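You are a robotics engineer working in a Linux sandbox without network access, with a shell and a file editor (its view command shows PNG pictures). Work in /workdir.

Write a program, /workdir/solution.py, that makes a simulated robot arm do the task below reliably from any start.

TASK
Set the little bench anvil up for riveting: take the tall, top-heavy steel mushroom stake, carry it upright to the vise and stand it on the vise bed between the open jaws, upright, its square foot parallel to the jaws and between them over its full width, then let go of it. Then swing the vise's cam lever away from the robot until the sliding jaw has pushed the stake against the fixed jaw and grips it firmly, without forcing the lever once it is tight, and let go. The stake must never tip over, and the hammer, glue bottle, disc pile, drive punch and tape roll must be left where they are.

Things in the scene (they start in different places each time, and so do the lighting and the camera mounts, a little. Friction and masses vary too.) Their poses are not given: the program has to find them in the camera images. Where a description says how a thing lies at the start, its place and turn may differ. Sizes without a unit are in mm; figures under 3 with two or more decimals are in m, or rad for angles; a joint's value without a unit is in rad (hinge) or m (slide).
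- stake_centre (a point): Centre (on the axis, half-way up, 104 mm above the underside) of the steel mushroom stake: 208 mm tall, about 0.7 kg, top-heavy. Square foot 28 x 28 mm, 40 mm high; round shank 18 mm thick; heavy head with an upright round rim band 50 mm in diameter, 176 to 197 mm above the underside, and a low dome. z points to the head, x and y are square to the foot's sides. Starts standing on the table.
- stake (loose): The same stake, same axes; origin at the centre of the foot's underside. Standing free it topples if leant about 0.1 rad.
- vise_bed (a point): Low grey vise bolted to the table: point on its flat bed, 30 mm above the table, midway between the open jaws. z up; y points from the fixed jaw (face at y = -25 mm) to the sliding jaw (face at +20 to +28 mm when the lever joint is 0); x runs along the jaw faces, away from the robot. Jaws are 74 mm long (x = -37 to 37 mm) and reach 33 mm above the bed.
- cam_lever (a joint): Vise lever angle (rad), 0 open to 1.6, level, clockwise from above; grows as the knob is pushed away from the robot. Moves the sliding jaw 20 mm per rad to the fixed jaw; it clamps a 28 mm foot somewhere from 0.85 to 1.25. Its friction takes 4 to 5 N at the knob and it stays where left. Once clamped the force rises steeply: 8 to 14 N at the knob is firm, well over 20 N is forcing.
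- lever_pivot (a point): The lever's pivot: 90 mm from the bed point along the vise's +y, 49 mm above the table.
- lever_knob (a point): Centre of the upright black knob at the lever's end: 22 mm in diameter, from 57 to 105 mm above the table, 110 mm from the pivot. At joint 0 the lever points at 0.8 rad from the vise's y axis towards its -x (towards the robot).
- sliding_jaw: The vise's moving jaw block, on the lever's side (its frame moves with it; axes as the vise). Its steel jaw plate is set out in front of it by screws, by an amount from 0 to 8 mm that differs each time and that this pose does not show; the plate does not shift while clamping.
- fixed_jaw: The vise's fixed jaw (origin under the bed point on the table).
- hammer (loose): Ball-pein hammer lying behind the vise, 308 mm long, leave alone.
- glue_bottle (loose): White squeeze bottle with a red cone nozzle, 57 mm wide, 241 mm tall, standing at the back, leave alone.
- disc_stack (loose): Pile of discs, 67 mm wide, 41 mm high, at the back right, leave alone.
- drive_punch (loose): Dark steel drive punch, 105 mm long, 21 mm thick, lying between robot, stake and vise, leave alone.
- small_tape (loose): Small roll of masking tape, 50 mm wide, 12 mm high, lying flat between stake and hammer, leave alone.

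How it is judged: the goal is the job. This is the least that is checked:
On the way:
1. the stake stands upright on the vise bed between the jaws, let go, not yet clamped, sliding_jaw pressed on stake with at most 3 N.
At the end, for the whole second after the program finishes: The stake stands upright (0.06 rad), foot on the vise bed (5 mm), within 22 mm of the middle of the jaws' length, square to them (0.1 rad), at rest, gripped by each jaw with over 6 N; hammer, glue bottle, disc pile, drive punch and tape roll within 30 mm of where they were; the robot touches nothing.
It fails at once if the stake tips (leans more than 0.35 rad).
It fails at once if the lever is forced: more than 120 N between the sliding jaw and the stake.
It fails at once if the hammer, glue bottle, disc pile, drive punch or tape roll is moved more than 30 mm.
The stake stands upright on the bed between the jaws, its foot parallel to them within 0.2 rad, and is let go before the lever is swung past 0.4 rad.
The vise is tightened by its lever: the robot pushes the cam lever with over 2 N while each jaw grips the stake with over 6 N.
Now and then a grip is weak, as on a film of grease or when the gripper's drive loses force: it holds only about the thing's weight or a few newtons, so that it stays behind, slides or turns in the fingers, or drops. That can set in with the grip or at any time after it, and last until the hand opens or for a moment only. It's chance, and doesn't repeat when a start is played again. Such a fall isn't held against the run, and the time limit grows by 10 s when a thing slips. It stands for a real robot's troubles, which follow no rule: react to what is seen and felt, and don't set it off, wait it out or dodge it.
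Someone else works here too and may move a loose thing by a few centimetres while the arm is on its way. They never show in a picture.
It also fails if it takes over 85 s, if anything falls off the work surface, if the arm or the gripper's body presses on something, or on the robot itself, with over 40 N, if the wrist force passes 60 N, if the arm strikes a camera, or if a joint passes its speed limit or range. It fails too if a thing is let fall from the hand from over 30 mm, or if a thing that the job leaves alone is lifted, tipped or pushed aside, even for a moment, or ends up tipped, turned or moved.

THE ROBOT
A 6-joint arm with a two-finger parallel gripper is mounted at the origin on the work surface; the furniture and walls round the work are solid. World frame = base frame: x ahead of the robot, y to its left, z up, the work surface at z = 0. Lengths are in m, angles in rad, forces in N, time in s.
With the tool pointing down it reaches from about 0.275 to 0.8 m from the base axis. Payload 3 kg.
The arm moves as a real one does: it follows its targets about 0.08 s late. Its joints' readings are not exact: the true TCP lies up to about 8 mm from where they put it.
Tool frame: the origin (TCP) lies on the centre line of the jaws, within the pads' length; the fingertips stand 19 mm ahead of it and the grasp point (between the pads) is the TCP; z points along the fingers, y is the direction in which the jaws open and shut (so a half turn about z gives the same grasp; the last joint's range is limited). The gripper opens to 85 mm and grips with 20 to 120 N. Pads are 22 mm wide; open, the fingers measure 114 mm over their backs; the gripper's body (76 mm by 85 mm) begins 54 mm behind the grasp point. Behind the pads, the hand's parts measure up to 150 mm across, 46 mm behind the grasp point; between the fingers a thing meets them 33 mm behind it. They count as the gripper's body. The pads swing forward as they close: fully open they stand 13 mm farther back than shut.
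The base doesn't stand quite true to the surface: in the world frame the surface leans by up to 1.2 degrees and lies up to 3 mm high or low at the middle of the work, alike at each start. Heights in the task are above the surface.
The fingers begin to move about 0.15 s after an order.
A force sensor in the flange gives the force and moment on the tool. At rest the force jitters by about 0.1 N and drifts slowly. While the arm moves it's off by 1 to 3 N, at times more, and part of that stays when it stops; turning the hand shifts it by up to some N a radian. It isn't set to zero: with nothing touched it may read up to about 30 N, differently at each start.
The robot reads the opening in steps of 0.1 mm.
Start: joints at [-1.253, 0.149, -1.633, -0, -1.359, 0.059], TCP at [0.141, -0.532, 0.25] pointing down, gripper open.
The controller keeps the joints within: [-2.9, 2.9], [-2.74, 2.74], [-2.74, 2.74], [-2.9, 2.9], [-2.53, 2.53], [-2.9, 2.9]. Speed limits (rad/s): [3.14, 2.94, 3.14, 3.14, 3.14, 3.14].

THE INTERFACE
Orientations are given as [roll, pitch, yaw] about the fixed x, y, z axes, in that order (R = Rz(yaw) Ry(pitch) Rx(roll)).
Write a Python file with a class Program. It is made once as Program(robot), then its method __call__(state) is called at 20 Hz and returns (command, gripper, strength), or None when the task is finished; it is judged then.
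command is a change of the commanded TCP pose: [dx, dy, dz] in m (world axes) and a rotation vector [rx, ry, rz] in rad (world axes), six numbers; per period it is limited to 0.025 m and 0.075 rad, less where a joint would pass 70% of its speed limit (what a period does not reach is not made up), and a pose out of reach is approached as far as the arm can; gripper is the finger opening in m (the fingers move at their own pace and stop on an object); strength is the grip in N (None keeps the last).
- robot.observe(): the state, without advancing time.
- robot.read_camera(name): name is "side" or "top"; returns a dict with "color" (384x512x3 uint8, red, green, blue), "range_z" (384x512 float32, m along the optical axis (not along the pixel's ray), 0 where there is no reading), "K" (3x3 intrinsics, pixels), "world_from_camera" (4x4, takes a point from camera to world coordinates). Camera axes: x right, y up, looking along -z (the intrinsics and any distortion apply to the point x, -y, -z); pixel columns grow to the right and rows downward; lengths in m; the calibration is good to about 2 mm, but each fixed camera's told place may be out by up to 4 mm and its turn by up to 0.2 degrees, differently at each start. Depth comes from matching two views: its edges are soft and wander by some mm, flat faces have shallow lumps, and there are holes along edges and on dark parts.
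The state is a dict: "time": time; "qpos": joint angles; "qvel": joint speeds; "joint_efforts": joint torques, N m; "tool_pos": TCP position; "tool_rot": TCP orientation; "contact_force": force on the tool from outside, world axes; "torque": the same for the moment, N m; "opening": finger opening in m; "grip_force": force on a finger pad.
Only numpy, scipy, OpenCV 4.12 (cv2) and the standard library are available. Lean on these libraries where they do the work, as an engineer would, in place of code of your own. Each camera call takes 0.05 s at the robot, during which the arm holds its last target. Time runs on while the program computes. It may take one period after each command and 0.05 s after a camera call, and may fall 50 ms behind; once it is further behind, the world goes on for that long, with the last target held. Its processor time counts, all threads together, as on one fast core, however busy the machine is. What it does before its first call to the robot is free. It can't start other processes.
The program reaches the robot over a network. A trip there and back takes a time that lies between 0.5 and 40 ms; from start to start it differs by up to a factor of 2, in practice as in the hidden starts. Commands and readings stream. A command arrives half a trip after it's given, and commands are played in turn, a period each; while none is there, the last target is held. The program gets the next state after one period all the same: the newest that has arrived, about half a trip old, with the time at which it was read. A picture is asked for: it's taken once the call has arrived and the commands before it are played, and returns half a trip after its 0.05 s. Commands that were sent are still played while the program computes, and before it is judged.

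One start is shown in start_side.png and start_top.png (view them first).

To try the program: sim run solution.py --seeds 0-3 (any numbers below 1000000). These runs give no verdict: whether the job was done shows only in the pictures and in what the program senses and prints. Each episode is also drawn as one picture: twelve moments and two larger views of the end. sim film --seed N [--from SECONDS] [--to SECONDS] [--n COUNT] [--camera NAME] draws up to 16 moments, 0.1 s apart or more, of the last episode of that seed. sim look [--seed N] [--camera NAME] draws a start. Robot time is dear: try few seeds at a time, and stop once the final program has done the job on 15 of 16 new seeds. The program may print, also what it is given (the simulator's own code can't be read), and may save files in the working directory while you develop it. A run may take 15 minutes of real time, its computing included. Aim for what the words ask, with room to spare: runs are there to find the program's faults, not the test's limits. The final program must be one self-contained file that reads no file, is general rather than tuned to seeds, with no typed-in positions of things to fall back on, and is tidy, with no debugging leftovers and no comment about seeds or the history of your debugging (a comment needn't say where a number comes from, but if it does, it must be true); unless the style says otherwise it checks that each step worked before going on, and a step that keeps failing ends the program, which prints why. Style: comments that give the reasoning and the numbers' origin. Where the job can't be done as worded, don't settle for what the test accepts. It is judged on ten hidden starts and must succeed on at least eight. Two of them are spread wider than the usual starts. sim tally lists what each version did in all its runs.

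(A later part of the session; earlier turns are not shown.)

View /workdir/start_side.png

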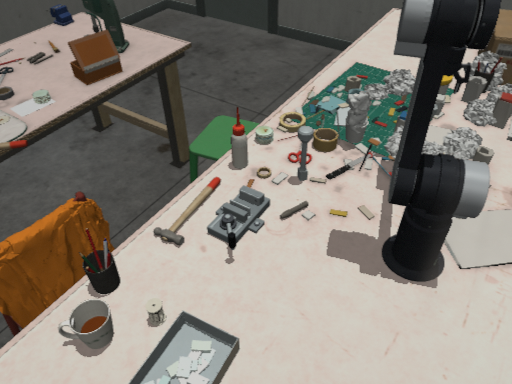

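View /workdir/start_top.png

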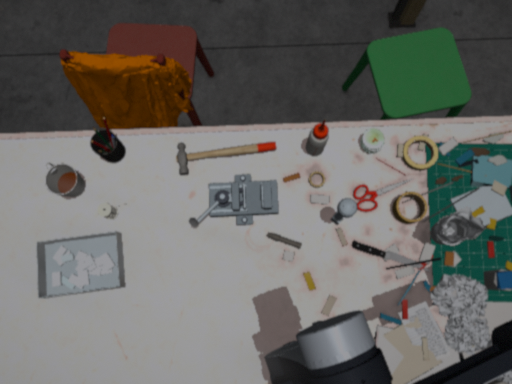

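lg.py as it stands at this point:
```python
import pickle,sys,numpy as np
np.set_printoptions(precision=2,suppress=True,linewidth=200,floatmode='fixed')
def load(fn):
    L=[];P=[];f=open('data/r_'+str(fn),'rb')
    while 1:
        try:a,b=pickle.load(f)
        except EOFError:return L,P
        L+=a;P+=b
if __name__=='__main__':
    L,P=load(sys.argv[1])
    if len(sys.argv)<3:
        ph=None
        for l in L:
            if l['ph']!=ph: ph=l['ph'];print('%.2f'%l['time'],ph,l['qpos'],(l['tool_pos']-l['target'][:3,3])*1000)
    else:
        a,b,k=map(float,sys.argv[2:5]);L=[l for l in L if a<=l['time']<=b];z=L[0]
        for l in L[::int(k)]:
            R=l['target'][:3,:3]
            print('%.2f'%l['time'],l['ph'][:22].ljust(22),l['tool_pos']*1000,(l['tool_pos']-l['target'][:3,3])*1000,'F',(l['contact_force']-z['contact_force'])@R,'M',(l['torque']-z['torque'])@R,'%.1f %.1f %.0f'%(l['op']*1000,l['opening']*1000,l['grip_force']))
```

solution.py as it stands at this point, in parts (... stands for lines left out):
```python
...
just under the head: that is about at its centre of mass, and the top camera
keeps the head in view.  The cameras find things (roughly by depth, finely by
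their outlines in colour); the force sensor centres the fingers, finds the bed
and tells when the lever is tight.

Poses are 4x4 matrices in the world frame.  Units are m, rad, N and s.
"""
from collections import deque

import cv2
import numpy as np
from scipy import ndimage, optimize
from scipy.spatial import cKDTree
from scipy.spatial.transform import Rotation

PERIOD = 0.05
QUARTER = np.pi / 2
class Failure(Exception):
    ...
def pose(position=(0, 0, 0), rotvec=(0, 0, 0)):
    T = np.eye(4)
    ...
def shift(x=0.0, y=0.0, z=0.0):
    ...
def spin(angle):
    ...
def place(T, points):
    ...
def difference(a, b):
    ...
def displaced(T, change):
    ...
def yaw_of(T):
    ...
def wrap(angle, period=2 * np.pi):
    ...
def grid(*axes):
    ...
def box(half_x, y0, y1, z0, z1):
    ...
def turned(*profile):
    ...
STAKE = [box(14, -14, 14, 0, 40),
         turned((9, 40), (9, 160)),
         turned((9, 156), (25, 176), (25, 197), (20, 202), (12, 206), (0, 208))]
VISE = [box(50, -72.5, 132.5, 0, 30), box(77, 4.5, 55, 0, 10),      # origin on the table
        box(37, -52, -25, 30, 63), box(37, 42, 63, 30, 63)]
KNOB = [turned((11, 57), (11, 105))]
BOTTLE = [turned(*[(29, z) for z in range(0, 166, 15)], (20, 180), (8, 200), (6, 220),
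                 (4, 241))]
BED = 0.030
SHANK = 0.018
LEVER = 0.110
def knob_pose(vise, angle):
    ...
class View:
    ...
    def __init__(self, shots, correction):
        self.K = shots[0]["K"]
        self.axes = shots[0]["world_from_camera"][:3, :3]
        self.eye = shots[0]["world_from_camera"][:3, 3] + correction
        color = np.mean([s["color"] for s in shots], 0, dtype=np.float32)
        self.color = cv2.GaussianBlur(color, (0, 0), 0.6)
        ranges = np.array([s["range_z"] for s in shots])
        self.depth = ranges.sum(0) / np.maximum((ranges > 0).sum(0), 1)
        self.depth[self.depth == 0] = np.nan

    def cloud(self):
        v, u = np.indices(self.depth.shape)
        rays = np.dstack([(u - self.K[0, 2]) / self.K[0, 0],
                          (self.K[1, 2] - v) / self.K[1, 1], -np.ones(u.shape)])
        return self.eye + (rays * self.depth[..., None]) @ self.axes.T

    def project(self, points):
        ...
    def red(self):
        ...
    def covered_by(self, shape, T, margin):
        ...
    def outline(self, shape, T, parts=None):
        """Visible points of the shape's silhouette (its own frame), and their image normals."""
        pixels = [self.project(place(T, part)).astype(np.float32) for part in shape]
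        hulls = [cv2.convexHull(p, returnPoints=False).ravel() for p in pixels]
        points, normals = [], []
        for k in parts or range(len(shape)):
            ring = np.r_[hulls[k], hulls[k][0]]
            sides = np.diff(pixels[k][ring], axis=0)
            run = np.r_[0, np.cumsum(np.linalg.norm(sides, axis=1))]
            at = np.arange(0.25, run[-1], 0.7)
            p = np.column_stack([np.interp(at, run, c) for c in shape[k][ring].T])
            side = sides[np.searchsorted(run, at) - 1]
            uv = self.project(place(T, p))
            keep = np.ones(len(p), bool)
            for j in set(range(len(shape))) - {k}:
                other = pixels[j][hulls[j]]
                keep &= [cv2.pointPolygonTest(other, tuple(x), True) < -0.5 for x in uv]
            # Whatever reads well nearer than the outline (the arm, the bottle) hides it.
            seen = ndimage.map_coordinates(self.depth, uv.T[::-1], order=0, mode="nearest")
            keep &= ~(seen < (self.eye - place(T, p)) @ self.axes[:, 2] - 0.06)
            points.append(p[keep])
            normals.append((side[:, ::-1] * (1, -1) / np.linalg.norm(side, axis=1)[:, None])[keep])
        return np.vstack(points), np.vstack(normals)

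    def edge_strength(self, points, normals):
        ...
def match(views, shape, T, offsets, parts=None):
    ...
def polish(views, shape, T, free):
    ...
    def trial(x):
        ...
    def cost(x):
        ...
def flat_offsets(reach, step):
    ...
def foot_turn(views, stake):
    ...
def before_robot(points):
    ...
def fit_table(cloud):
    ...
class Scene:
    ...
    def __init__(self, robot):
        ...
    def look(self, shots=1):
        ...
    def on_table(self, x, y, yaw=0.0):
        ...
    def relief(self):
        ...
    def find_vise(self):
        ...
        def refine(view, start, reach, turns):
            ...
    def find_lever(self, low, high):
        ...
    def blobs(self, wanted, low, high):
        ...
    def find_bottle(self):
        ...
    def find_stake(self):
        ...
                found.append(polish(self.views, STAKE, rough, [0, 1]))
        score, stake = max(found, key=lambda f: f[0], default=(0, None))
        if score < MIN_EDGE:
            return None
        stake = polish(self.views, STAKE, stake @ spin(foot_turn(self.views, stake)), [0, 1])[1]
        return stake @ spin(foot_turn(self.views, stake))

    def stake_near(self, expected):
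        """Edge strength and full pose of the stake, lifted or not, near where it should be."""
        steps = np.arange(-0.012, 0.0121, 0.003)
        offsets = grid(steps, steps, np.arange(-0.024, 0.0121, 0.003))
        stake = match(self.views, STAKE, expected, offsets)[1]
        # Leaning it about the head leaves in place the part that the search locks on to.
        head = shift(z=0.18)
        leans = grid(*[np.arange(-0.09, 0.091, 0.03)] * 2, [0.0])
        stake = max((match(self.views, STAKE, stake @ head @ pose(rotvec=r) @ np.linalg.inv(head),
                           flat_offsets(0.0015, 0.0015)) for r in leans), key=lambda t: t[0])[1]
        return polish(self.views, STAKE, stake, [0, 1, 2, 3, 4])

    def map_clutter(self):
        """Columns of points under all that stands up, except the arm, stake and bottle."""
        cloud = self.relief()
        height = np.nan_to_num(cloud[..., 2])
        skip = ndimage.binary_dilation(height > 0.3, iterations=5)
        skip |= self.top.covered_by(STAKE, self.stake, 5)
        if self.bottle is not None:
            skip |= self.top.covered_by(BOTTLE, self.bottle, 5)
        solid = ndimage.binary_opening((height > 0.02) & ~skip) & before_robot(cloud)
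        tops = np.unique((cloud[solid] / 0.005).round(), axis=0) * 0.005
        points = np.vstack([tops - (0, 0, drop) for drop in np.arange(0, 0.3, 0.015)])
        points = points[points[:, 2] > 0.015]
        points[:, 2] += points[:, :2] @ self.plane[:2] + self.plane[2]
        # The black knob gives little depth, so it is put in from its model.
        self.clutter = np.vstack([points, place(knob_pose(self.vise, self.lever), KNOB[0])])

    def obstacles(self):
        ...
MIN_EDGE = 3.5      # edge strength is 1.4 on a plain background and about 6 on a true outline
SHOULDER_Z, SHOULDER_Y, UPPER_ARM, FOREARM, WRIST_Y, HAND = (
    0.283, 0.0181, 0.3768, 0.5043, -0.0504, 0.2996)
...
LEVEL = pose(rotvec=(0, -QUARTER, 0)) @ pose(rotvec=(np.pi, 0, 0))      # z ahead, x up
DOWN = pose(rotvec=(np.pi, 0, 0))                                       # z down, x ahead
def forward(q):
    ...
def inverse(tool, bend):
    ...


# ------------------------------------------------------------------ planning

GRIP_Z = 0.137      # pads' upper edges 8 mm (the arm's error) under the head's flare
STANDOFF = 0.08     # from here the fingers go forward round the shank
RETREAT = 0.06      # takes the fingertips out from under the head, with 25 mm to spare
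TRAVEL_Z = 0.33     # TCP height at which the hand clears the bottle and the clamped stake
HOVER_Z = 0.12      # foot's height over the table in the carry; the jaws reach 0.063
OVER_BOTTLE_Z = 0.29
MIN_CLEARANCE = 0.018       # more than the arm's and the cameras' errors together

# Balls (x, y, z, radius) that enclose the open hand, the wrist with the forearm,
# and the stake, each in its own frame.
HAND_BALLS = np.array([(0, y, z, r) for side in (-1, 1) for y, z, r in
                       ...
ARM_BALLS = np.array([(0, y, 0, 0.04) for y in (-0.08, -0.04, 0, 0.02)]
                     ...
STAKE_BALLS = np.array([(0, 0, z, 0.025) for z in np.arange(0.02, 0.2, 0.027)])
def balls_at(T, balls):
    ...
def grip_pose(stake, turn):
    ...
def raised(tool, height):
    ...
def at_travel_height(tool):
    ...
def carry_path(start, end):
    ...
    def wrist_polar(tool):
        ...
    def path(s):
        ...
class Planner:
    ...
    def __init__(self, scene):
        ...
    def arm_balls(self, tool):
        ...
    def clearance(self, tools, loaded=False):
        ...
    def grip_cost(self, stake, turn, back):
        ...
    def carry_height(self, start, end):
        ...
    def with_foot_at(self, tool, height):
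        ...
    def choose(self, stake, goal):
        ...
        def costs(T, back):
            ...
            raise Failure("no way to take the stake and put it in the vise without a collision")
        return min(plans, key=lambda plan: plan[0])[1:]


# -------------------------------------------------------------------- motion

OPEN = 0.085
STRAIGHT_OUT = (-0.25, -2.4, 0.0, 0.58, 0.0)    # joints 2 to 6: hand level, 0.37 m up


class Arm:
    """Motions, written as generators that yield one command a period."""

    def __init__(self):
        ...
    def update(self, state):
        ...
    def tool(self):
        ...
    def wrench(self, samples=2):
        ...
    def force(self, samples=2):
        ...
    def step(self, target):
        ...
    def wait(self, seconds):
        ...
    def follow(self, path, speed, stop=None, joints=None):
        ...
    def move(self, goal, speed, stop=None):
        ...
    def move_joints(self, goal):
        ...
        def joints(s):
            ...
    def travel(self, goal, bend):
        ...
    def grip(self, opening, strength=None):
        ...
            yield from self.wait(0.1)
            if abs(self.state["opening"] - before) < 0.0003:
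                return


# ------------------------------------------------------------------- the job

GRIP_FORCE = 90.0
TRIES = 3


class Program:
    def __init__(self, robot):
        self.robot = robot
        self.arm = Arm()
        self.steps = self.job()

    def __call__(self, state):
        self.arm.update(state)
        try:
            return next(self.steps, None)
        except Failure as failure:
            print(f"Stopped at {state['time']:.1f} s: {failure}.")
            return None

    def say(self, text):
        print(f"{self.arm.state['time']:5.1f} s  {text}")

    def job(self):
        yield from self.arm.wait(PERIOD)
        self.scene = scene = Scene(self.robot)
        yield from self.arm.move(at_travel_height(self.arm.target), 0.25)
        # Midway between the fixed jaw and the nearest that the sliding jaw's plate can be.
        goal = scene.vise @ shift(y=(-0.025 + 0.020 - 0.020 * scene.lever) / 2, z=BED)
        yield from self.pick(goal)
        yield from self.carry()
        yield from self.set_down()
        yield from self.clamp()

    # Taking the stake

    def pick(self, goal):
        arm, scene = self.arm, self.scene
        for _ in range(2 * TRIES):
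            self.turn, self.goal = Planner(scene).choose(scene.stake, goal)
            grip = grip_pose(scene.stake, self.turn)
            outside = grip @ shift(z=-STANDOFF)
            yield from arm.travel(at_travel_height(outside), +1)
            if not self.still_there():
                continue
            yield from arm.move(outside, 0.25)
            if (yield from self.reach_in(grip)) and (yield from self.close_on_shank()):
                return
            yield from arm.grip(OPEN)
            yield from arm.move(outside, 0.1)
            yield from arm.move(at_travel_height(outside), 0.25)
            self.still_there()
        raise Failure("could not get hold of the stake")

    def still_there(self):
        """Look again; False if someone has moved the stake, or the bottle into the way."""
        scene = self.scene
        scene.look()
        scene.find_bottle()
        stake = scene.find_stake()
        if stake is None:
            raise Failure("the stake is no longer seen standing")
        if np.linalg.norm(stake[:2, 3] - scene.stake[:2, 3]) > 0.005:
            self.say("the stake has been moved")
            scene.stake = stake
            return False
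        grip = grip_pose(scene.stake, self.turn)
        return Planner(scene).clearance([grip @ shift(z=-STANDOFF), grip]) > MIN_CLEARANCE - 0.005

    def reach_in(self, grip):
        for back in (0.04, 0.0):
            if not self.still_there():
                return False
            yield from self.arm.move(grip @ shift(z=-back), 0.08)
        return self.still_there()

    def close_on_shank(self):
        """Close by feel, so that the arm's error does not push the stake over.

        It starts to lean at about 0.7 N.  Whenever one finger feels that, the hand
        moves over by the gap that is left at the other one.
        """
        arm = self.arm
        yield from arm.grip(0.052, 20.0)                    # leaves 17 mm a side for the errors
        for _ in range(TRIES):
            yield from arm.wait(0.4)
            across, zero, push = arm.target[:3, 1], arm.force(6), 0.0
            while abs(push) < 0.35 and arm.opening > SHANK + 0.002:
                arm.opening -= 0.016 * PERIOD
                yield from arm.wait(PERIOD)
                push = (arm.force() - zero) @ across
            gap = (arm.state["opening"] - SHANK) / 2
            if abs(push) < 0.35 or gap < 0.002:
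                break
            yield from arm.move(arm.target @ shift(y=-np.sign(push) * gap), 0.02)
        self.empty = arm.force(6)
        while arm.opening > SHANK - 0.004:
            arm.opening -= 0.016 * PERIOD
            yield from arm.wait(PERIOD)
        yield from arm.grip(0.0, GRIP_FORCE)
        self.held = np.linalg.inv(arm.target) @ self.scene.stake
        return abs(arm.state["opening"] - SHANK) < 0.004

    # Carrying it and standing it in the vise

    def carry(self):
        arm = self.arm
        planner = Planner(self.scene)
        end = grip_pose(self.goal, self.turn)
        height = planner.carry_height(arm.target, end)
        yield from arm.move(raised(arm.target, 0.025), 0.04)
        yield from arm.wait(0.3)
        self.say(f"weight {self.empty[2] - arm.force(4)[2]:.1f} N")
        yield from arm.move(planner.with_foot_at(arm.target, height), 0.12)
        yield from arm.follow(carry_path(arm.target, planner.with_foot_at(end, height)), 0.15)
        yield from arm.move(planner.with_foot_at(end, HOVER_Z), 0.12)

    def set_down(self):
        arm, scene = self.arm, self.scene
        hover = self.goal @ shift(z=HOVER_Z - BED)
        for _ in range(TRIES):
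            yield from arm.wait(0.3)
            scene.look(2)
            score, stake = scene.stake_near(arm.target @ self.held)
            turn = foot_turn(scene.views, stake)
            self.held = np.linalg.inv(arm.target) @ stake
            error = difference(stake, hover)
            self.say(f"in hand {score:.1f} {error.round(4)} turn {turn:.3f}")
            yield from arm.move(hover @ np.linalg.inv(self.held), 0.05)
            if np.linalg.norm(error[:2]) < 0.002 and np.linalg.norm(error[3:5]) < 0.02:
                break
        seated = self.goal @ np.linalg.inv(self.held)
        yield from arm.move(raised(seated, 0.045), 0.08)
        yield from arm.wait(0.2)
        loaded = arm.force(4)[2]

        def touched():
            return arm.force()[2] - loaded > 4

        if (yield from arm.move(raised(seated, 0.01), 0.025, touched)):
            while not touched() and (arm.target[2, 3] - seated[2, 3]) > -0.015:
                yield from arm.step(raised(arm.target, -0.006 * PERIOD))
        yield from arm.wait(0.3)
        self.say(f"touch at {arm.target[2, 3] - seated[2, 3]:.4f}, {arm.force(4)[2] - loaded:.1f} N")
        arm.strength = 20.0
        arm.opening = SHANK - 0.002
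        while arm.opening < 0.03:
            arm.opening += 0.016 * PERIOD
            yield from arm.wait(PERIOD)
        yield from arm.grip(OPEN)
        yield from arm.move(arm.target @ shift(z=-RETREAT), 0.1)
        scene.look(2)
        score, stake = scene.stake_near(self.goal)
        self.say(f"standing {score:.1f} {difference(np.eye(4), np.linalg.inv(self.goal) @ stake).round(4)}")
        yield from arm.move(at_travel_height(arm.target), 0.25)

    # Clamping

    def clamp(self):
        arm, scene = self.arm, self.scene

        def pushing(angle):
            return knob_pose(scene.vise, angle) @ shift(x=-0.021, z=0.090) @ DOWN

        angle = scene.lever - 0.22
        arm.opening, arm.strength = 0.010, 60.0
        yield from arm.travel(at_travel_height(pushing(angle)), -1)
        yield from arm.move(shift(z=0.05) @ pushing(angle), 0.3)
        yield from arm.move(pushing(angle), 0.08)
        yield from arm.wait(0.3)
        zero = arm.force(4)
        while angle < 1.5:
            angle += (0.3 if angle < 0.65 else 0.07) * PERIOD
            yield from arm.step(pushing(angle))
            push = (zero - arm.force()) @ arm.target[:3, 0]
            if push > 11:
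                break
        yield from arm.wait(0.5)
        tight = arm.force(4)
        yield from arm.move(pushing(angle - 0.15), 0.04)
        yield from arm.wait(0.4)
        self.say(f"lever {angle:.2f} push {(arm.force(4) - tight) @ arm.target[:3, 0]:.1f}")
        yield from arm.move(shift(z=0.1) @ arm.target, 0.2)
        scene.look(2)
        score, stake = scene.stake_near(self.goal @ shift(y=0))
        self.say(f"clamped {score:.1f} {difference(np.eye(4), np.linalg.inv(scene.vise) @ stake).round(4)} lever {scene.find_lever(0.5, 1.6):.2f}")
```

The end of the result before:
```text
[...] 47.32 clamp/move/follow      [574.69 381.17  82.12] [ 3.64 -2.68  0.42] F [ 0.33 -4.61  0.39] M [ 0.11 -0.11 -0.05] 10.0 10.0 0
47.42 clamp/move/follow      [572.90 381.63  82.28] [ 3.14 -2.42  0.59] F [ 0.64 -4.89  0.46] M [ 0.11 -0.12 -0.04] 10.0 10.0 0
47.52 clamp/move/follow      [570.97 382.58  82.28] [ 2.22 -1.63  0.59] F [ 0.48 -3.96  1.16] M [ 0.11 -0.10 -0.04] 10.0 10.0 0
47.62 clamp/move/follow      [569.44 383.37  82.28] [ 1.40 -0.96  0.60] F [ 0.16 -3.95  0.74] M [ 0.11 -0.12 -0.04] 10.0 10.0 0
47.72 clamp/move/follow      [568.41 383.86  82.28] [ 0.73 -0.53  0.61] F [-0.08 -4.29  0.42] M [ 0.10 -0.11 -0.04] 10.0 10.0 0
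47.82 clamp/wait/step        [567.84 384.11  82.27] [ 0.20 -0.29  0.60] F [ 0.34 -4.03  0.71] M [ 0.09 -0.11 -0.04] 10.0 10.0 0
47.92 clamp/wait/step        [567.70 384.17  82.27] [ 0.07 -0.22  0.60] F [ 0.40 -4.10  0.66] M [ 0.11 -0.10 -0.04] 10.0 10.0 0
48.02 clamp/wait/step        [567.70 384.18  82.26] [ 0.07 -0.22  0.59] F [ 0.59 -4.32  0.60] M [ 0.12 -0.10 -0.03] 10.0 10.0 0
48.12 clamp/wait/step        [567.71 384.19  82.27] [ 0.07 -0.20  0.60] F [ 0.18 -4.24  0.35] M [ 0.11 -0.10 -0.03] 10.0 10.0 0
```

```bash
cd /workdir; python3 lg.py 24620655 26.6 27.9 1 | cut -c1-170; cat > ov.py <<'E'
from solution import *
from lg import load
import sys
class Rb:
    def __init__(s,P): s.P=P;s.i=0
    def read_camera(s,n):
        t,m,c=s.P[s.i];assert m==n;s.i+=1;return c
def draw(v,shape,T,W=30,H=45,k=6):
    P,n=v.outline(shape,T);uv=v.project(place(T,P));c=v.project(place(T,np.array([0,0,.1]))).astype(int)-[W,H]
    im=cv2.resize(np.clip(v.color[c[1]:c[1]+2*H,c[0]:c[0]+2*W,::-1]*1.3,0,255).astype('u1'),None,fx=k,fy=k,interpolation=cv2.INTER_CUBIC)
    for x in (uv-c+.5)*k: cv2.circle(im,tuple(x.astype(int)),1,(0,0,255),-1)
    return im
if __name__=='__main__':
    L,P=load(sys.argv[1]);rb=Rb(P);s=Scene(rb);rows=[]
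    for a,b in zip(L,L[1:]):
        if b['npics']-a['npics']==4 and a['held'] is not None:
            rb.i=a['npics'];s.look(2)
            exp=a['target']@a['held'] if b['op']<.005 else s.vise@shift(y=-.005,z=BED)
            sc,T=s.stake_near(exp);print(b['time'],sc,difference(exp,T)*1000,foot_turn(s.views,T),foot_turn([s.side],T),foot_turn([s.top],T))
            rows.append(np.vstack([draw(v,STAKE,T) for v in s.views]))
    cv2.imwrite('v.png',np.hstack(rows))
E
python3 ov.py 24620655
```

View /workdir/v.png

```text
26.64 set_down/step          [528.26 186.52 165.26] [ 0.08 -0.23  1.27] F [0.00 0.00 0.00] M [0.00 0.00 0.00] 0.0 15.5 88
26.69 set_down/step          [528.25 186.53 164.97] [ 0.07 -0.23  1.28] F [ 0.15 -0.23  0.22] M [ 0.00  0.00 -0.00] 0.0 15.5 88
26.74 set_down/step          [528.24 186.53 164.66] [ 0.07 -0.23  1.28] F [ 0.05 -0.08 -0.03] M [ 0.00 -0.00  0.00] 0.0 15.5 88
26.79 set_down/step          [528.24 186.52 164.37] [ 0.08 -0.24  1.28] F [-0.10 -0.09 -0.03] M [-0.01  0.00 -0.00] 0.0 15.5 88
26.84 set_down/step          [528.22 186.55 164.07] [ 0.07 -0.22  1.28] F [ 0.37 -0.04 -0.26] M [0.00 0.00 0.00] 0.0 15.5 88
26.89 set_down/step          [528.21 186.54 163.76] [ 0.07 -0.23  1.27] F [ 0.13 -0.12  0.16] M [-0.01  0.00  0.00] 0.0 15.5 88
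26.94 set_down/step          [528.22 186.54 163.48] [ 0.08 -0.23  1.29] F [ 0.11 -0.25  0.27] M [-0.00  0.00 -0.01] 0.0 15.5 88
26.99 set_down/step          [528.21 186.54 163.16] [ 0.08 -0.24  1.27] F [ 0.05 -0.32  0.08] M [-0.01  0.01 -0.00] 0.0 15.5 88
27.04 set_down/step          [528.21 186.56 163.05] [ 0.09 -0.22  1.46] F [ 2.37 -0.23  0.15] M [ 0.04  0.32 -0.00] 0.0 15.5 88
27.09 set_down/step          [528.23 186.60 163.03] [ 0.11 -0.18  1.74] F [ 2.77 -0.27  0.34] M [0.07 0.44 0.01] 0.0 15.5 88
27.14 set_down/step          [528.27 186.61 163.01] [ 0.16 -0.17  2.03] F [ 4.06 -0.53  0.12] M [0.12 0.69 0.03] 0.0 15.5 88
27.19 set_down/wait/step     [528.29 186.66 162.97] [ 0.18 -0.12  1.99] F [ 6.16 -1.09  0.15] M [0.16 0.97 0.04] 0.0 15.5 88
27.24 set_down/wait/step     [528.34 186.68 162.96] [ 0.23 -0.11  1.98] F [ 7.68 -1.38  0.59] M [0.19 1.24 0.04] 0.0 15.5 88
27.29 set_down/wait/step     [528.37 186.70 162.93] [ 0.26 -0.08  1.95] F [ 8.68 -1.18  0.53] M [0.21 1.44 0.04] 0.0 15.5 88
27.34 set_down/wait/step     [528.39 186.70 162.93] [ 0.28 -0.08  1.94] F [ 9.48 -1.22  0.55] M [0.23 1.54 0.04] 0.0 15.5 88
27.39 set_down/wait/step     [528.39 186.69 162.92] [ 0.28 -0.10  1.93] F [ 9.06 -1.46  0.51] M [0.23 1.54 0.05] 0.0 15.5 88
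27.44 set_down/wait/step     [528.39 186.70 162.93] [ 0.28 -0.09  1.94] F [ 9.31 -1.63  0.48] M [0.24 1.54 0.04] 0.0 15.5 88
27.49 set_down/wait/step     [528.39 186.70 162.92] [ 0.28 -0.09  1.94] F [ 9.38 -1.23  0.72] M [0.24 1.55 0.05] 16.8 15.5 88
27.54 set_down/wait/step     [528.40 186.69 162.93] [ 0.29 -0.09  1.94] F [ 9.23 -1.16  0.50] M [0.23 1.55 0.04] 17.6 15.5 88
27.59 set_down/wait/step     [528.39 186.70 162.93] [ 0.28 -0.09  1.94] F [ 9.38 -1.30  0.58] M [0.23 1.54 0.05] 18.4 15.5 88
27.64 set_down/wait/step     [528.40 186.69 162.94] [ 0.29 -0.09  1.95] F [ 9.14 -1.33  0.37] M [0.23 1.54 0.04] 19.2 15.5 88
27.69 set_down/wait/step     [528.39 186.69 162.93] [ 0.28 -0.09  1.94] F [ 9.16 -1.08  0.80] M [0.22 1.58 0.03] 20.0 16.9 32
27.74 set_down/wait/step     [528.39 186.69 162.94] [ 0.29 -0.09  1.95] F [ 9.18 -1.11  0.58] M [0.22 1.58 0.02] 20.8 17.6 9
27.79 set_down/wait/step     [528.38 186.72 162.91] [ 0.27 -0.07  1.92] F [ 7.98 -1.79  1.06] M [ 0.28  1.40 -0.01] 21.6 18.3 1
27.84 set_down/wait/step     [528.35 186.74 162.88] [ 0.24 -0.04  1.90] F [ 7.75 -3.22  0.73] M [ 0.47  1.36 -0.01] 22.4 19.2 1
27.89 set_down/wait/step     [528.37 186.72 162.89] [ 0.26 -0.06  1.90] F [ 7.64 -2.88  1.75] M [ 0.51  1.29 -0.03] 23.2 19.9 1
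20.0 6.703211307525635 [  6.05  -5.37  -2.64 -30.73 -20.67   0.26] -0.24543692606170198 -0.07853981633974405 -0.37306412761378743
20.95 6.592324256896973 [ 0.70 -0.24  0.10  2.04 -9.12  0.19] -0.029452431127403478 -0.12762720155208462 0.7264933011426413
30.0917 6.18676233291626 [-3.95  5.63 -0.70  0.63 -4.68  0.09] -0.13744467859455278 -0.15707963267948888 -0.00981747704246716
49.0167 6.342244625091553 [-5.85 -2.95 -2.36 14.54 -3.97  0.18] 0.2356194490192356 -0.029452431127403478 0.26507188014663985
```

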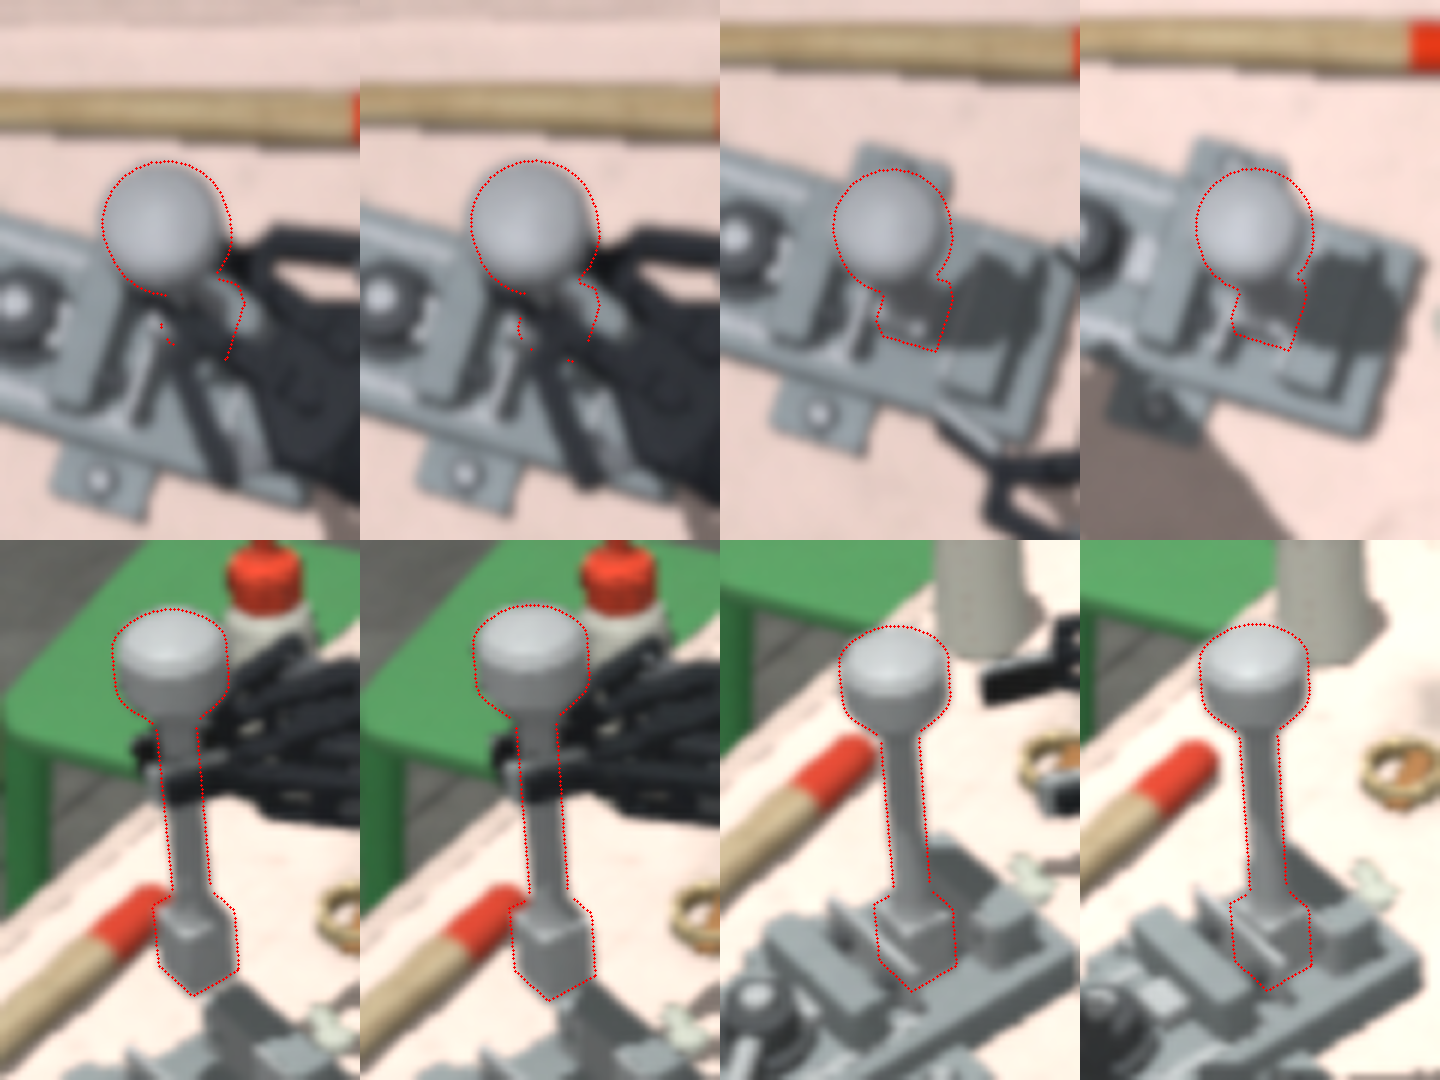

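```bash
cd /workdir; python3 - <<'E'
s=open('solution.py').read()
a=s.index('    def stake_near(');b=s.index('    def map_clutter')
s=s[:a]+'''    def stake_near(self, expected):
        """Pose of the stake, held or in the vise, near where it should be; None if not there.

        A lean towards the side camera is seen only to about 0.03 rad, so a lean is
        believed only if it is larger and fits the outline clearly better.
        """
        views = [self.top.only_above(expected[2, 3] + 0.165), self.side]    # the rest is hidden
        steps = np.arange(-0.012, 0.0121, 0.003)
        stake = match(views, STAKE, expected, grid(steps, steps, np.arange(-0.024, 0.013, 0.003)))[1]
        score, stake = polish(views, STAKE, stake, [0, 1, 2])
        leans = grid(*[np.arange(-0.16, 0.161, 0.04)] * 2, [0.0])
        leaning = max((match(views, STAKE, stake @ shift(z=0.18) @ pose(rotvec=r) @ shift(z=-0.18),
                             flat_offsets(0.0015, 0.0015)) for r in leans), key=lambda t: t[0])[1]
        leaning_score, leaning = polish(views, STAKE, leaning, [0, 1, 2, 3, 4])
        print("      near", round(score, 2), round(leaning_score, 2), difference(stake, leaning)[3:5].round(3))  # DEV
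        if lean(leaning, stake) > 0.045 and leaning_score > 1.04 * score:
            score, stake = leaning_score, leaning
        return stake if score > MIN_EDGE else None

'''+s[b:]
s=s.replace('''def wrap(''','''def lean(a, b):
    """Angle between the z axes of two poses."""
    return np.arccos(np.clip(a[:3, 2] @ b[:3, 2], -1, 1))


def wrap(''')
s=s.replace('''        self.depth[self.depth == 0] = np.nan
''','''        self.depth[self.depth == 0] = np.nan
        self.lowest = -np.inf

    def only_above(self, z):
        """The same picture, with outlines used only above a height."""
        view = copy(self)
        view.lowest = z
        return view
''').replace("from collections import deque\n","from collections import deque\nfrom copy import copy\n")
s=s.replace("keep = np.ones(len(p), bool)\n","keep = place(T, p)[:, 2] > self.lowest\n")
s=s.replace("STRAIGHT_OUT = (-0.25, -2.4, 0.0, 0.58, 0.0)    # joints 2 to 6: hand level, 0.37 m up","STRAIGHT_OUT = (-0.3, -2.3, 0.0, 0.5, 0.0)      # joints 2 to 6: hand about level, 0.45 m up")
s=s.replace("TRAVEL_Z = 0.33 ","TRAVEL_Z = 0.35 ")
a=s.index('GRIP_FORCE = 90')
s=s[:a]+'''GRIP_FORCE = 90.0
FINGER_CREEP = 0.016    # m/s of opening: each finger goes 2 mm in the time it takes to stop it
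SENSOR_ARM = 0.175      # from the force sensor to the pads: the moment read per newton there
TRIES = 3


class Lost(Exception):
    """The stake is no longer in the hand."""


class Program:
    def __init__(self, robot):
        self.robot = robot
        self.arm = Arm()
        self.scene = None
        self.turn = None        # the hand's heading from the stake's x axis
        self.goal = None        # the stake's pose in the vise
        self.held = None        # the stake's pose in the tool frame
        self.weight = None
        self.steps = self.job()

    def __call__(self, state):
        self.arm.update(state)
        try:
            return next(self.steps, None)
        except Failure as failure:
            self.say(f"Stopped: {failure}.")
            return None

    def say(self, text):
        print(f"{self.arm.state['time']:5.1f} s  {text}")

    def job(self):
        self.scene = Scene(self.robot)
        yield from self.arm.move(at_travel_height(self.arm.target), 0.25)
        for _ in range(TRIES):
            try:
                yield from self.pick()
                yield from self.carry()
                yield from self.stand_in_vise()
                break
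            except Lost:
                self.say("The stake has slipped out of the hand.")
                yield from self.withdraw(STANDOFF)
                self.find_stake_anew()
        else:
            raise Failure("the stake keeps slipping")
        yield from self.clamp()

    # Taking the stake

    def pick(self):
        arm, scene = self.arm, self.scene
        # Midway between the fixed jaw and the nearest that the sliding jaw's plate can be.
        goal = scene.vise @ shift(y=(-0.025 + 0.020 - 0.020 * scene.lever) / 2, z=BED)
        for _ in range(2 * TRIES):
            self.turn, self.goal = Planner(scene).choose(scene.stake, goal)
            outside = grip_pose(scene.stake, self.turn) @ shift(z=-STANDOFF)
            yield from arm.travel(at_travel_height(outside), +1)
            if self.as_planned():
                yield from arm.move(outside, 0.25)
                if (yield from self.reach_in()) and (yield from self.take(scene.stake)):
                    return
                yield from arm.grip(OPEN)
                yield from arm.move(outside, 0.1)
                yield from arm.move(at_travel_height(outside), 0.25)
            self.find_stake_anew()
        raise Failure("could not get hold of the stake")

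    def look_for_stake(self):
        self.scene.look()
        self.scene.find_bottle()
        return self.scene.find_stake()

    def find_stake_anew(self):
        self.scene.stake = self.look_for_stake() 
        if self.scene.stake is None:
            raise Failure("the stake is no longer seen standing on the table")

    def as_planned(self):
        """Look again: someone may have moved the stake, or the bottle into the hand's way."""
        stake, planned = self.look_for_stake(), self.scene.stake
        if stake is None or np.linalg.norm(stake[:2, 3] - planned[:2, 3]) > 0.005:
            self.say("The stake is not where it was.")
            return False
        grip = grip_pose(planned, self.turn)
        return Planner(self.scene).clearance([grip @ shift(z=-STANDOFF), grip]) > MIN_CLEARANCE / 2

    def reach_in(self):
        for back in (STANDOFF / 2, 0.0):
            if not self.as_planned():
                return False
            yield from self.arm.move(grip_pose(self.scene.stake, self.turn) @ shift(z=-back), 0.08)
        return self.as_planned()

    def creep_fingers(self, opening, stop=None):
        arm = self.arm
        steps = int(abs(opening - arm.opening) / (FINGER_CREEP * PERIOD))
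        for arm.opening in np.linspace(arm.opening, opening, steps + 2)[1:]:
            yield from arm.wait(PERIOD)
            if stop and stop():
                return False
        return True

    def centre_on_shank(self):
        """Close by feel, so that the arm's error does not push the stake over.

        Under a newton at the shank leans it.  When one finger feels that, the hand
        moves over by the gap that is left at the other one.  The sensor's moment is
        used, as it shows this with a third of the force's noise.
        """
        arm = self.arm
        yield from arm.grip(0.052, 20.0)                    # leaves 17 mm a side for the errors
        for _ in range(TRIES):
            yield from arm.wait(0.4)
            zero = arm.wrench(5)[3:]

            def push():
                return (zero - arm.wrench()[3:]) @ arm.target[:3, 0] / SENSOR_ARM

            if (yield from self.creep_fingers(SHANK + 0.001, lambda: abs(push()) > 0.17)):
                return
            gap = (arm.state["opening"] - SHANK) / 2
            print("      touch", round(gap, 4), round(push(), 2))  # DEV
            if gap < 0.002:
                return
            yield from arm.move(arm.target @ shift(y=-np.sign(push()) * gap), 0.02)

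    def take(self, stake):
        """Grip the shank and lift the stake a little; False if it has not come along."""
        arm = self.arm
        yield from self.centre_on_shank()
        empty = arm.force(5)[2]
        yield from self.creep_fingers(SHANK - 0.003)
        yield from arm.grip(0.0, GRIP_FORCE)
        if abs(arm.state["opening"] - SHANK) > 0.005:       # the pads give by 2.5 mm
            self.say("The fingers did not close on the shank.")
            return False
        standing = arm.target
        self.held = np.linalg.inv(standing) @ stake
        yield from arm.move(raised(standing, 0.025), 0.04)
        yield from arm.wait(0.3)
        self.weight = empty - arm.force(4)[2]
        self.say(f"Lifted {self.weight:.1f} N.")
        if self.weight > 3.5 and self.grip_is_firm():       # half of what it should weigh
            return True
        self.say("The grip is weak; setting the stake back.")
        yield from self.lower_until(standing, empty)
        yield from self.let_go()
        return False

    def grip_is_firm(self):
        state = self.arm.state
        return state["grip_force"] > GRIP_FORCE / 3 and abs(state["opening"] - SHANK) < 0.005

    # Carrying it and standing it in the vise

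    def check_hold(self):
        """If the stake slides, its flare comes to rest on the pads; shut fingers mean it is out."""
        if self.arm.state["opening"] < SHANK / 2:
            raise Lost

    def see_held_stake(self):
        """Measure how the stake sits in the hand, and return its pose."""
        arm, scene = self.arm, self.scene
        yield from arm.wait(0.25)
        scene.look(2)
        expected = arm.target @ self.held
        stake = scene.stake_near(expected)
        if stake is None:
            self.check_hold()
            raise Failure("the stake is not seen in the hand")
        print("      held", difference(expected, stake).round(4), round(foot_turn([scene.side], stake), 3))  # DEV
        self.held = np.linalg.inv(arm.target) @ stake
        return stake

    def carry(self):
        arm, scene = self.arm, self.scene
        yield from arm.move(Planner(scene).with_foot_at(arm.target, HOVER_Z), 0.12, self.check_hold)
        yield from self.see_held_stake()
        scene.find_bottle()
        planner = Planner(scene)
        end = grip_pose(self.goal, self.turn)
        height = planner.carry_height(arm.target, end)
        if height is None:
            raise Failure("the way to the vise is blocked")
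        yield from arm.move(planner.with_foot_at(arm.target, height), 0.15, self.check_hold)
        path = carry_path(arm.target, planner.with_foot_at(end, height))
        yield from arm.follow(path, 0.15, self.check_hold)
        yield from arm.move(planner.with_foot_at(end, HOVER_Z), 0.15, self.check_hold)

    def stand_in_vise(self):
        arm, scene = self.arm, self.scene
        for _ in range(TRIES):
            yield from self.line_up()
            seated = self.goal @ np.linalg.inv(self.held)
            yield from arm.move(raised(seated, 0.055), 0.08, self.check_hold)
            yield from arm.wait(0.25)
            touched = yield from self.lower_until(seated, arm.force(3)[2] + self.weight)
            height = arm.tool[2, 3] - seated[2, 3]
            print("      seat", touched, round(height, 4))  # DEV
            if not touched or height > 0.022:               # a jaw's top is 33 mm up
                self.say("The foot did not find the bed.")
                continue
            yield from self.let_go()
            yield from arm.move(arm.target @ shift(z=-RETREAT), 0.1)
            scene.look(2)
            stake = scene.stake_near(self.goal)
            if stake is None or lean(stake, self.goal) > 0.1:
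                raise Failure("the stake is not seen standing in the vise")
            x, y, _ = place(np.linalg.inv(scene.vise), stake[:3, 3])
            self.say(f"Standing at {x * 1000:.0f}, {y * 1000:.0f} mm from the bed's middle.")
            if abs(x) < 0.016:                              # the foot has 23 mm to the jaws' ends
                yield from arm.move(at_travel_height(arm.target), 0.25)
                return
            yield from arm.move(grip_pose(stake, self.turn), 0.06)
            if not (yield from self.take(stake)):
                break
        raise Failure("could not stand the stake between the jaws")

    def line_up(self):
        """Bring the stake, as the cameras see it, over its place: this cancels the arm's error."""
        hover = self.goal @ shift(z=HOVER_Z - BED)
        yield from self.arm.move(hover @ np.linalg.inv(self.held), 0.06, self.check_hold)
        for _ in range(TRIES):
            error = difference((yield from self.see_held_stake()), hover)
            yield from self.arm.move(hover @ np.linalg.inv(self.held), 0.06, self.check_hold)
            if np.linalg.norm(error[:2]) < 0.004 and np.linalg.norm(error[3:]) < 0.04:
                return
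        raise Failure("the stake will not line up with the jaws")

    def lower_until(self, seated, unloaded):
        """Lower until the vertical force is back near its unloaded reading; False if it never is."""
        arm = self.arm

        def touched():
            return arm.force()[2] > unloaded - 0.5 * abs(self.weight)

        if (yield from arm.move(raised(seated, 0.010), 0.025, touched)):
            while not touched():
                if arm.target[2, 3] < seated[2, 3] - 0.015:
                    return False
                yield from arm.step(raised(arm.target, -0.007 * PERIOD))
        # The arm lags its target, which would press the foot down; take back the excess.
        yield from arm.wait(0.25)
        for _ in range(30):
            excess = arm.force()[2] - unloaded
            if abs(excess) < 2.5:
                break
            yield from arm.step(raised(arm.target, np.sign(excess) * 0.004 * PERIOD))
        return True

    def let_go(self):
        """Open slowly at first, so that a slightly leaning stake settles against a pad."""
        self.arm.opening, self.arm.strength = self.arm.state["opening"], 20.0
        yield from self.creep_fingers(self.arm.opening + 0.016)
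        yield from self.arm.grip(OPEN)

    def withdraw(self, back):
        arm = self.arm
        yield from arm.grip(OPEN)
        yield from arm.move(arm.target @ shift(z=-back), 0.1)
        yield from arm.move(at_travel_height(arm.target), 0.25)

    # Clamping

    def pushing(self, angle):
        """Hand pointing down behind the knob, which lies in the groove between the fingers' edges.

        The fingertips stay 14 mm above the knob's lower end, clear of the lever's arm.
        """
        return knob_pose(self.scene.vise, angle) @ shift(x=-0.021, z=0.090) @ DOWN

    def clamp(self):
        arm, scene = self.arm, self.scene
        arm.opening, arm.strength = 0.010, 60.0
        yield from arm.travel(at_travel_height(self.pushing(scene.lever - 0.22)), -1)
        for _ in range(TRIES):
            tight = yield from self.swing_lever(scene.lever - 0.22)     # starts 24 mm behind it
            yield from arm.move(shift(z=0.1) @ arm.target, 0.2)
            yield from arm.wait(0.2)
            scene.look(2)
            scene.lever = scene.find_lever(-0.1, 1.6)
            if tight:
                break
            self.say("The lever is not tight yet.")
        else:
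            raise Failure("could not tighten the lever")
        against_jaw = self.goal.copy()
        against_jaw[:3, 3] = place(scene.vise, np.array([0, -0.025 + 0.014, BED]))
        stake = scene.stake_near(against_jaw)
        if stake is None or lean(stake, against_jaw) > 0.06 or not 0.7 < scene.lever < 1.4:
            raise Failure(f"the lever is tight at {scene.lever:.2f} rad, "
                          "but the stake is not seen squarely clamped")
        print("      final", place(np.linalg.inv(scene.vise), stake[:3, 3]).round(4))  # DEV
        self.say(f"Done: the stake is clamped, with the lever at {scene.lever:.2f} rad.")

    def swing_lever(self, angle):
        """Go down behind the knob and push it until it is firm; True if that was felt."""
        arm = self.arm
        yield from arm.move(shift(z=0.055) @ self.pushing(angle), 0.3)
        yield from arm.wait(0.2)
        free = arm.force(3)
        if not (yield from arm.move(self.pushing(angle), 0.06,
                                    lambda: arm.force()[2] - free[2] > 6)):
            return False
        for _ in range(TRIES):
            yield from arm.wait(0.3)
            angle = yield from self.push_until_firm(angle, arm.force(4))
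            # The sensor's zero wanders as the hand turns, so the push is measured
            # against a reading taken just off the knob, without turning.
            yield from arm.wait(0.4)
            pressed = arm.force(4)
            yield from arm.move(arm.target @ shift(x=-0.012), 0.04)
            yield from arm.wait(0.35)
            push = (arm.force(4) - pressed) @ arm.target[:3, 0]
            self.say(f"Pushed the knob with {push:.1f} N.")
            if push > 8 or angle > 1.5:
                return push > 8
            angle -= 0.012 / LEVER
        return False

    def push_until_firm(self, angle, zero):
        """Swing on until the force climbs over what friction takes, and return the angle.

        Once the jaws grip, it climbs by about 5 N a millimetre, so the range where that
        can happen is crossed at 8 mm/s.  Stopping 3.5 N over the friction's 4 to 6 N
        then ends near 11 N, the middle of firm.
        """
        arm = self.arm
        pushes = deque(maxlen=24)
        while angle < 1.55:
            angle += (0.3 if angle < 0.65 else 0.07) * PERIOD
            yield from arm.step(self.pushing(angle))
            pushes.append((zero - arm.force()) @ arm.target[:3, 0])
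            friction = np.clip(np.median(pushes), 5.0, 9.0)
            if pushes[-1] > (13.0 if angle < 0.7 else friction + 3.5):
                break
        return angle
'''
open('solution.py','w').write(s)
E
cat > series.py <<'E'

_carry=_P.carry
def _c(self):
    yield from _carry(self)
    arm=self.arm;home=arm.target;pl=Planner(self.scene);self.series=[]
    rot=lambda a: home@pose(rotvec=(a,0,0))
    ok=lambda a: pl.clearance([rot(a)],True)>.025
    lo=hi=0
    while lo>-.8 and ok(lo-.1): lo-=.1
    while hi<lo+1.5 and ok(hi+.1): hi+=.1
    print('series',lo,hi)
    for a in np.arange(lo,hi+.01,.1):
        yield from arm.move(rot(a),.15)
        yield from arm.wait(.2)
        self.scene.look(1)
    yield from arm.move(home,.15)
_P.carry=_c
E
cat solution.py tail.py series.py > dev.py; sim run dev.py --seeds 1-3
```

```text
seed 1: stopped at 42.60 s: the program stopped with an error, or used up its computing time (42.6 s, 1.97 s of it while the program computed)
  peaks (forces smoothed over 0.04 s; joint_speed as a share of its limit): {'wrist_N': 10.2, 'joint_speed': 0.47}
  printed:
    Traceback (most recent call last):
      File "/workdir/dev.py", line 1071, in __call__
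        with open(s.fn,'ab') as f: _pk.dump((s.log[s.n:],s.pics[s.k:]),f)
                                   ~~~~~~~~^^^^^^^^^^^^^^^^^^^^^^^^^^^^^^
    OSError: [Errno 27] File too large
    data/r_24823497
     15.5 s  Lifted 7.7 N.
          near 6.72 6.74 [0.005 0.012]
          held [-0.0014  0.0044  0.0027  0.      0.      0.    ] -0.049
    series -0.2 0.7999999999999999
          near 6.76 6.87 [ 0.007 -0.009]
          held [0.0031 0.003  0.0007 0.     0.     0.    ] 0.118
          near 6.79 6.85 [ 0.02  -0.012]
          held [0.0011 0.0012 0.0017 0.     0.     0.    ] 0.128
          seat True 0.0054
          near 6.67 6.83 [-0.14  -0.082]
     42.0 s  Standing at 2, -11 mm from the bed's middle.
seed 2: stopped at 45.37 s: the program stopped with an error, or used up its computing time (45.37 s, 1.85 s of it while the program computed)
  peaks (forces smoothed over 0.04 s; joint_speed as a share of its limit): {'wrist_N': 7.52, 'joint_speed': 0.47}; upsets: ['stake was moved 19 mm at 8.1 s']
  printed:
    Traceback (most recent call last):
      File "/workdir/dev.py", line 1071, in __call__
        with open(s.fn,'ab') as f: _pk.dump((s.log[s.n:],s.pics[s.k:]),f)
                                   ~~~~~~~~^^^^^^^^^^^^^^^^^^^^^^^^^^^^^^
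    OSError: [Errno 27] File too large
    data/r_24823432
      8.6 s  The stake is not where it was.
     20.3 s  Lifted 7.6 N.
          near 6.4 6.41 [0.002 0.007]
          held [ 0.0006  0.0004 -0.0013  0.      0.      0.    ] -0.069
    series -0.6 0.9999999999999999
seed 3: stopped at 47.78 s: the program stopped with an error, or used up its computing time (47.78 s, 2.25 s of it while the program computed)
  peaks (forces smoothed over 0.04 s; joint_speed as a share of its limit): {'wrist_N': 7.62, 'joint_speed': 0.47}; upsets: ['stake was moved 25 mm at 7.5 s']
  printed:
    Traceback (most recent call last):
      File "/workdir/dev.py", line 1071, in __call__
        with open(s.fn,'ab') as f: _pk.dump((s.log[s.n:],s.pics[s.k:]),f)
                                   ~~~~~~~~^^^^^^^^^^^^^^^^^^^^^^^^^^^^^^
    OSError: [Errno 27] File too large
    data/r_24823456
      8.3 s  The stake is not where it was.
     20.1 s  Lifted 7.0 N.
     20.1 s  The grip is weak; setting the stake back.
     35.7 s  Lifted 6.7 N.
          near 7.19 7.22 [0.001 0.008]
          held [ 0.0015 -0.0009  0.0023  0.      0.      0.    ] 0.147
    series -0.8999999999999999 0.6
seed 1 drawn, picture: /workdir/pics/film_17_1.png
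seed 2 drawn, picture: /workdir/pics/film_17_2.png
seed 3 drawn, picture: /workdir/pics/film_17_3.png
3 run
```

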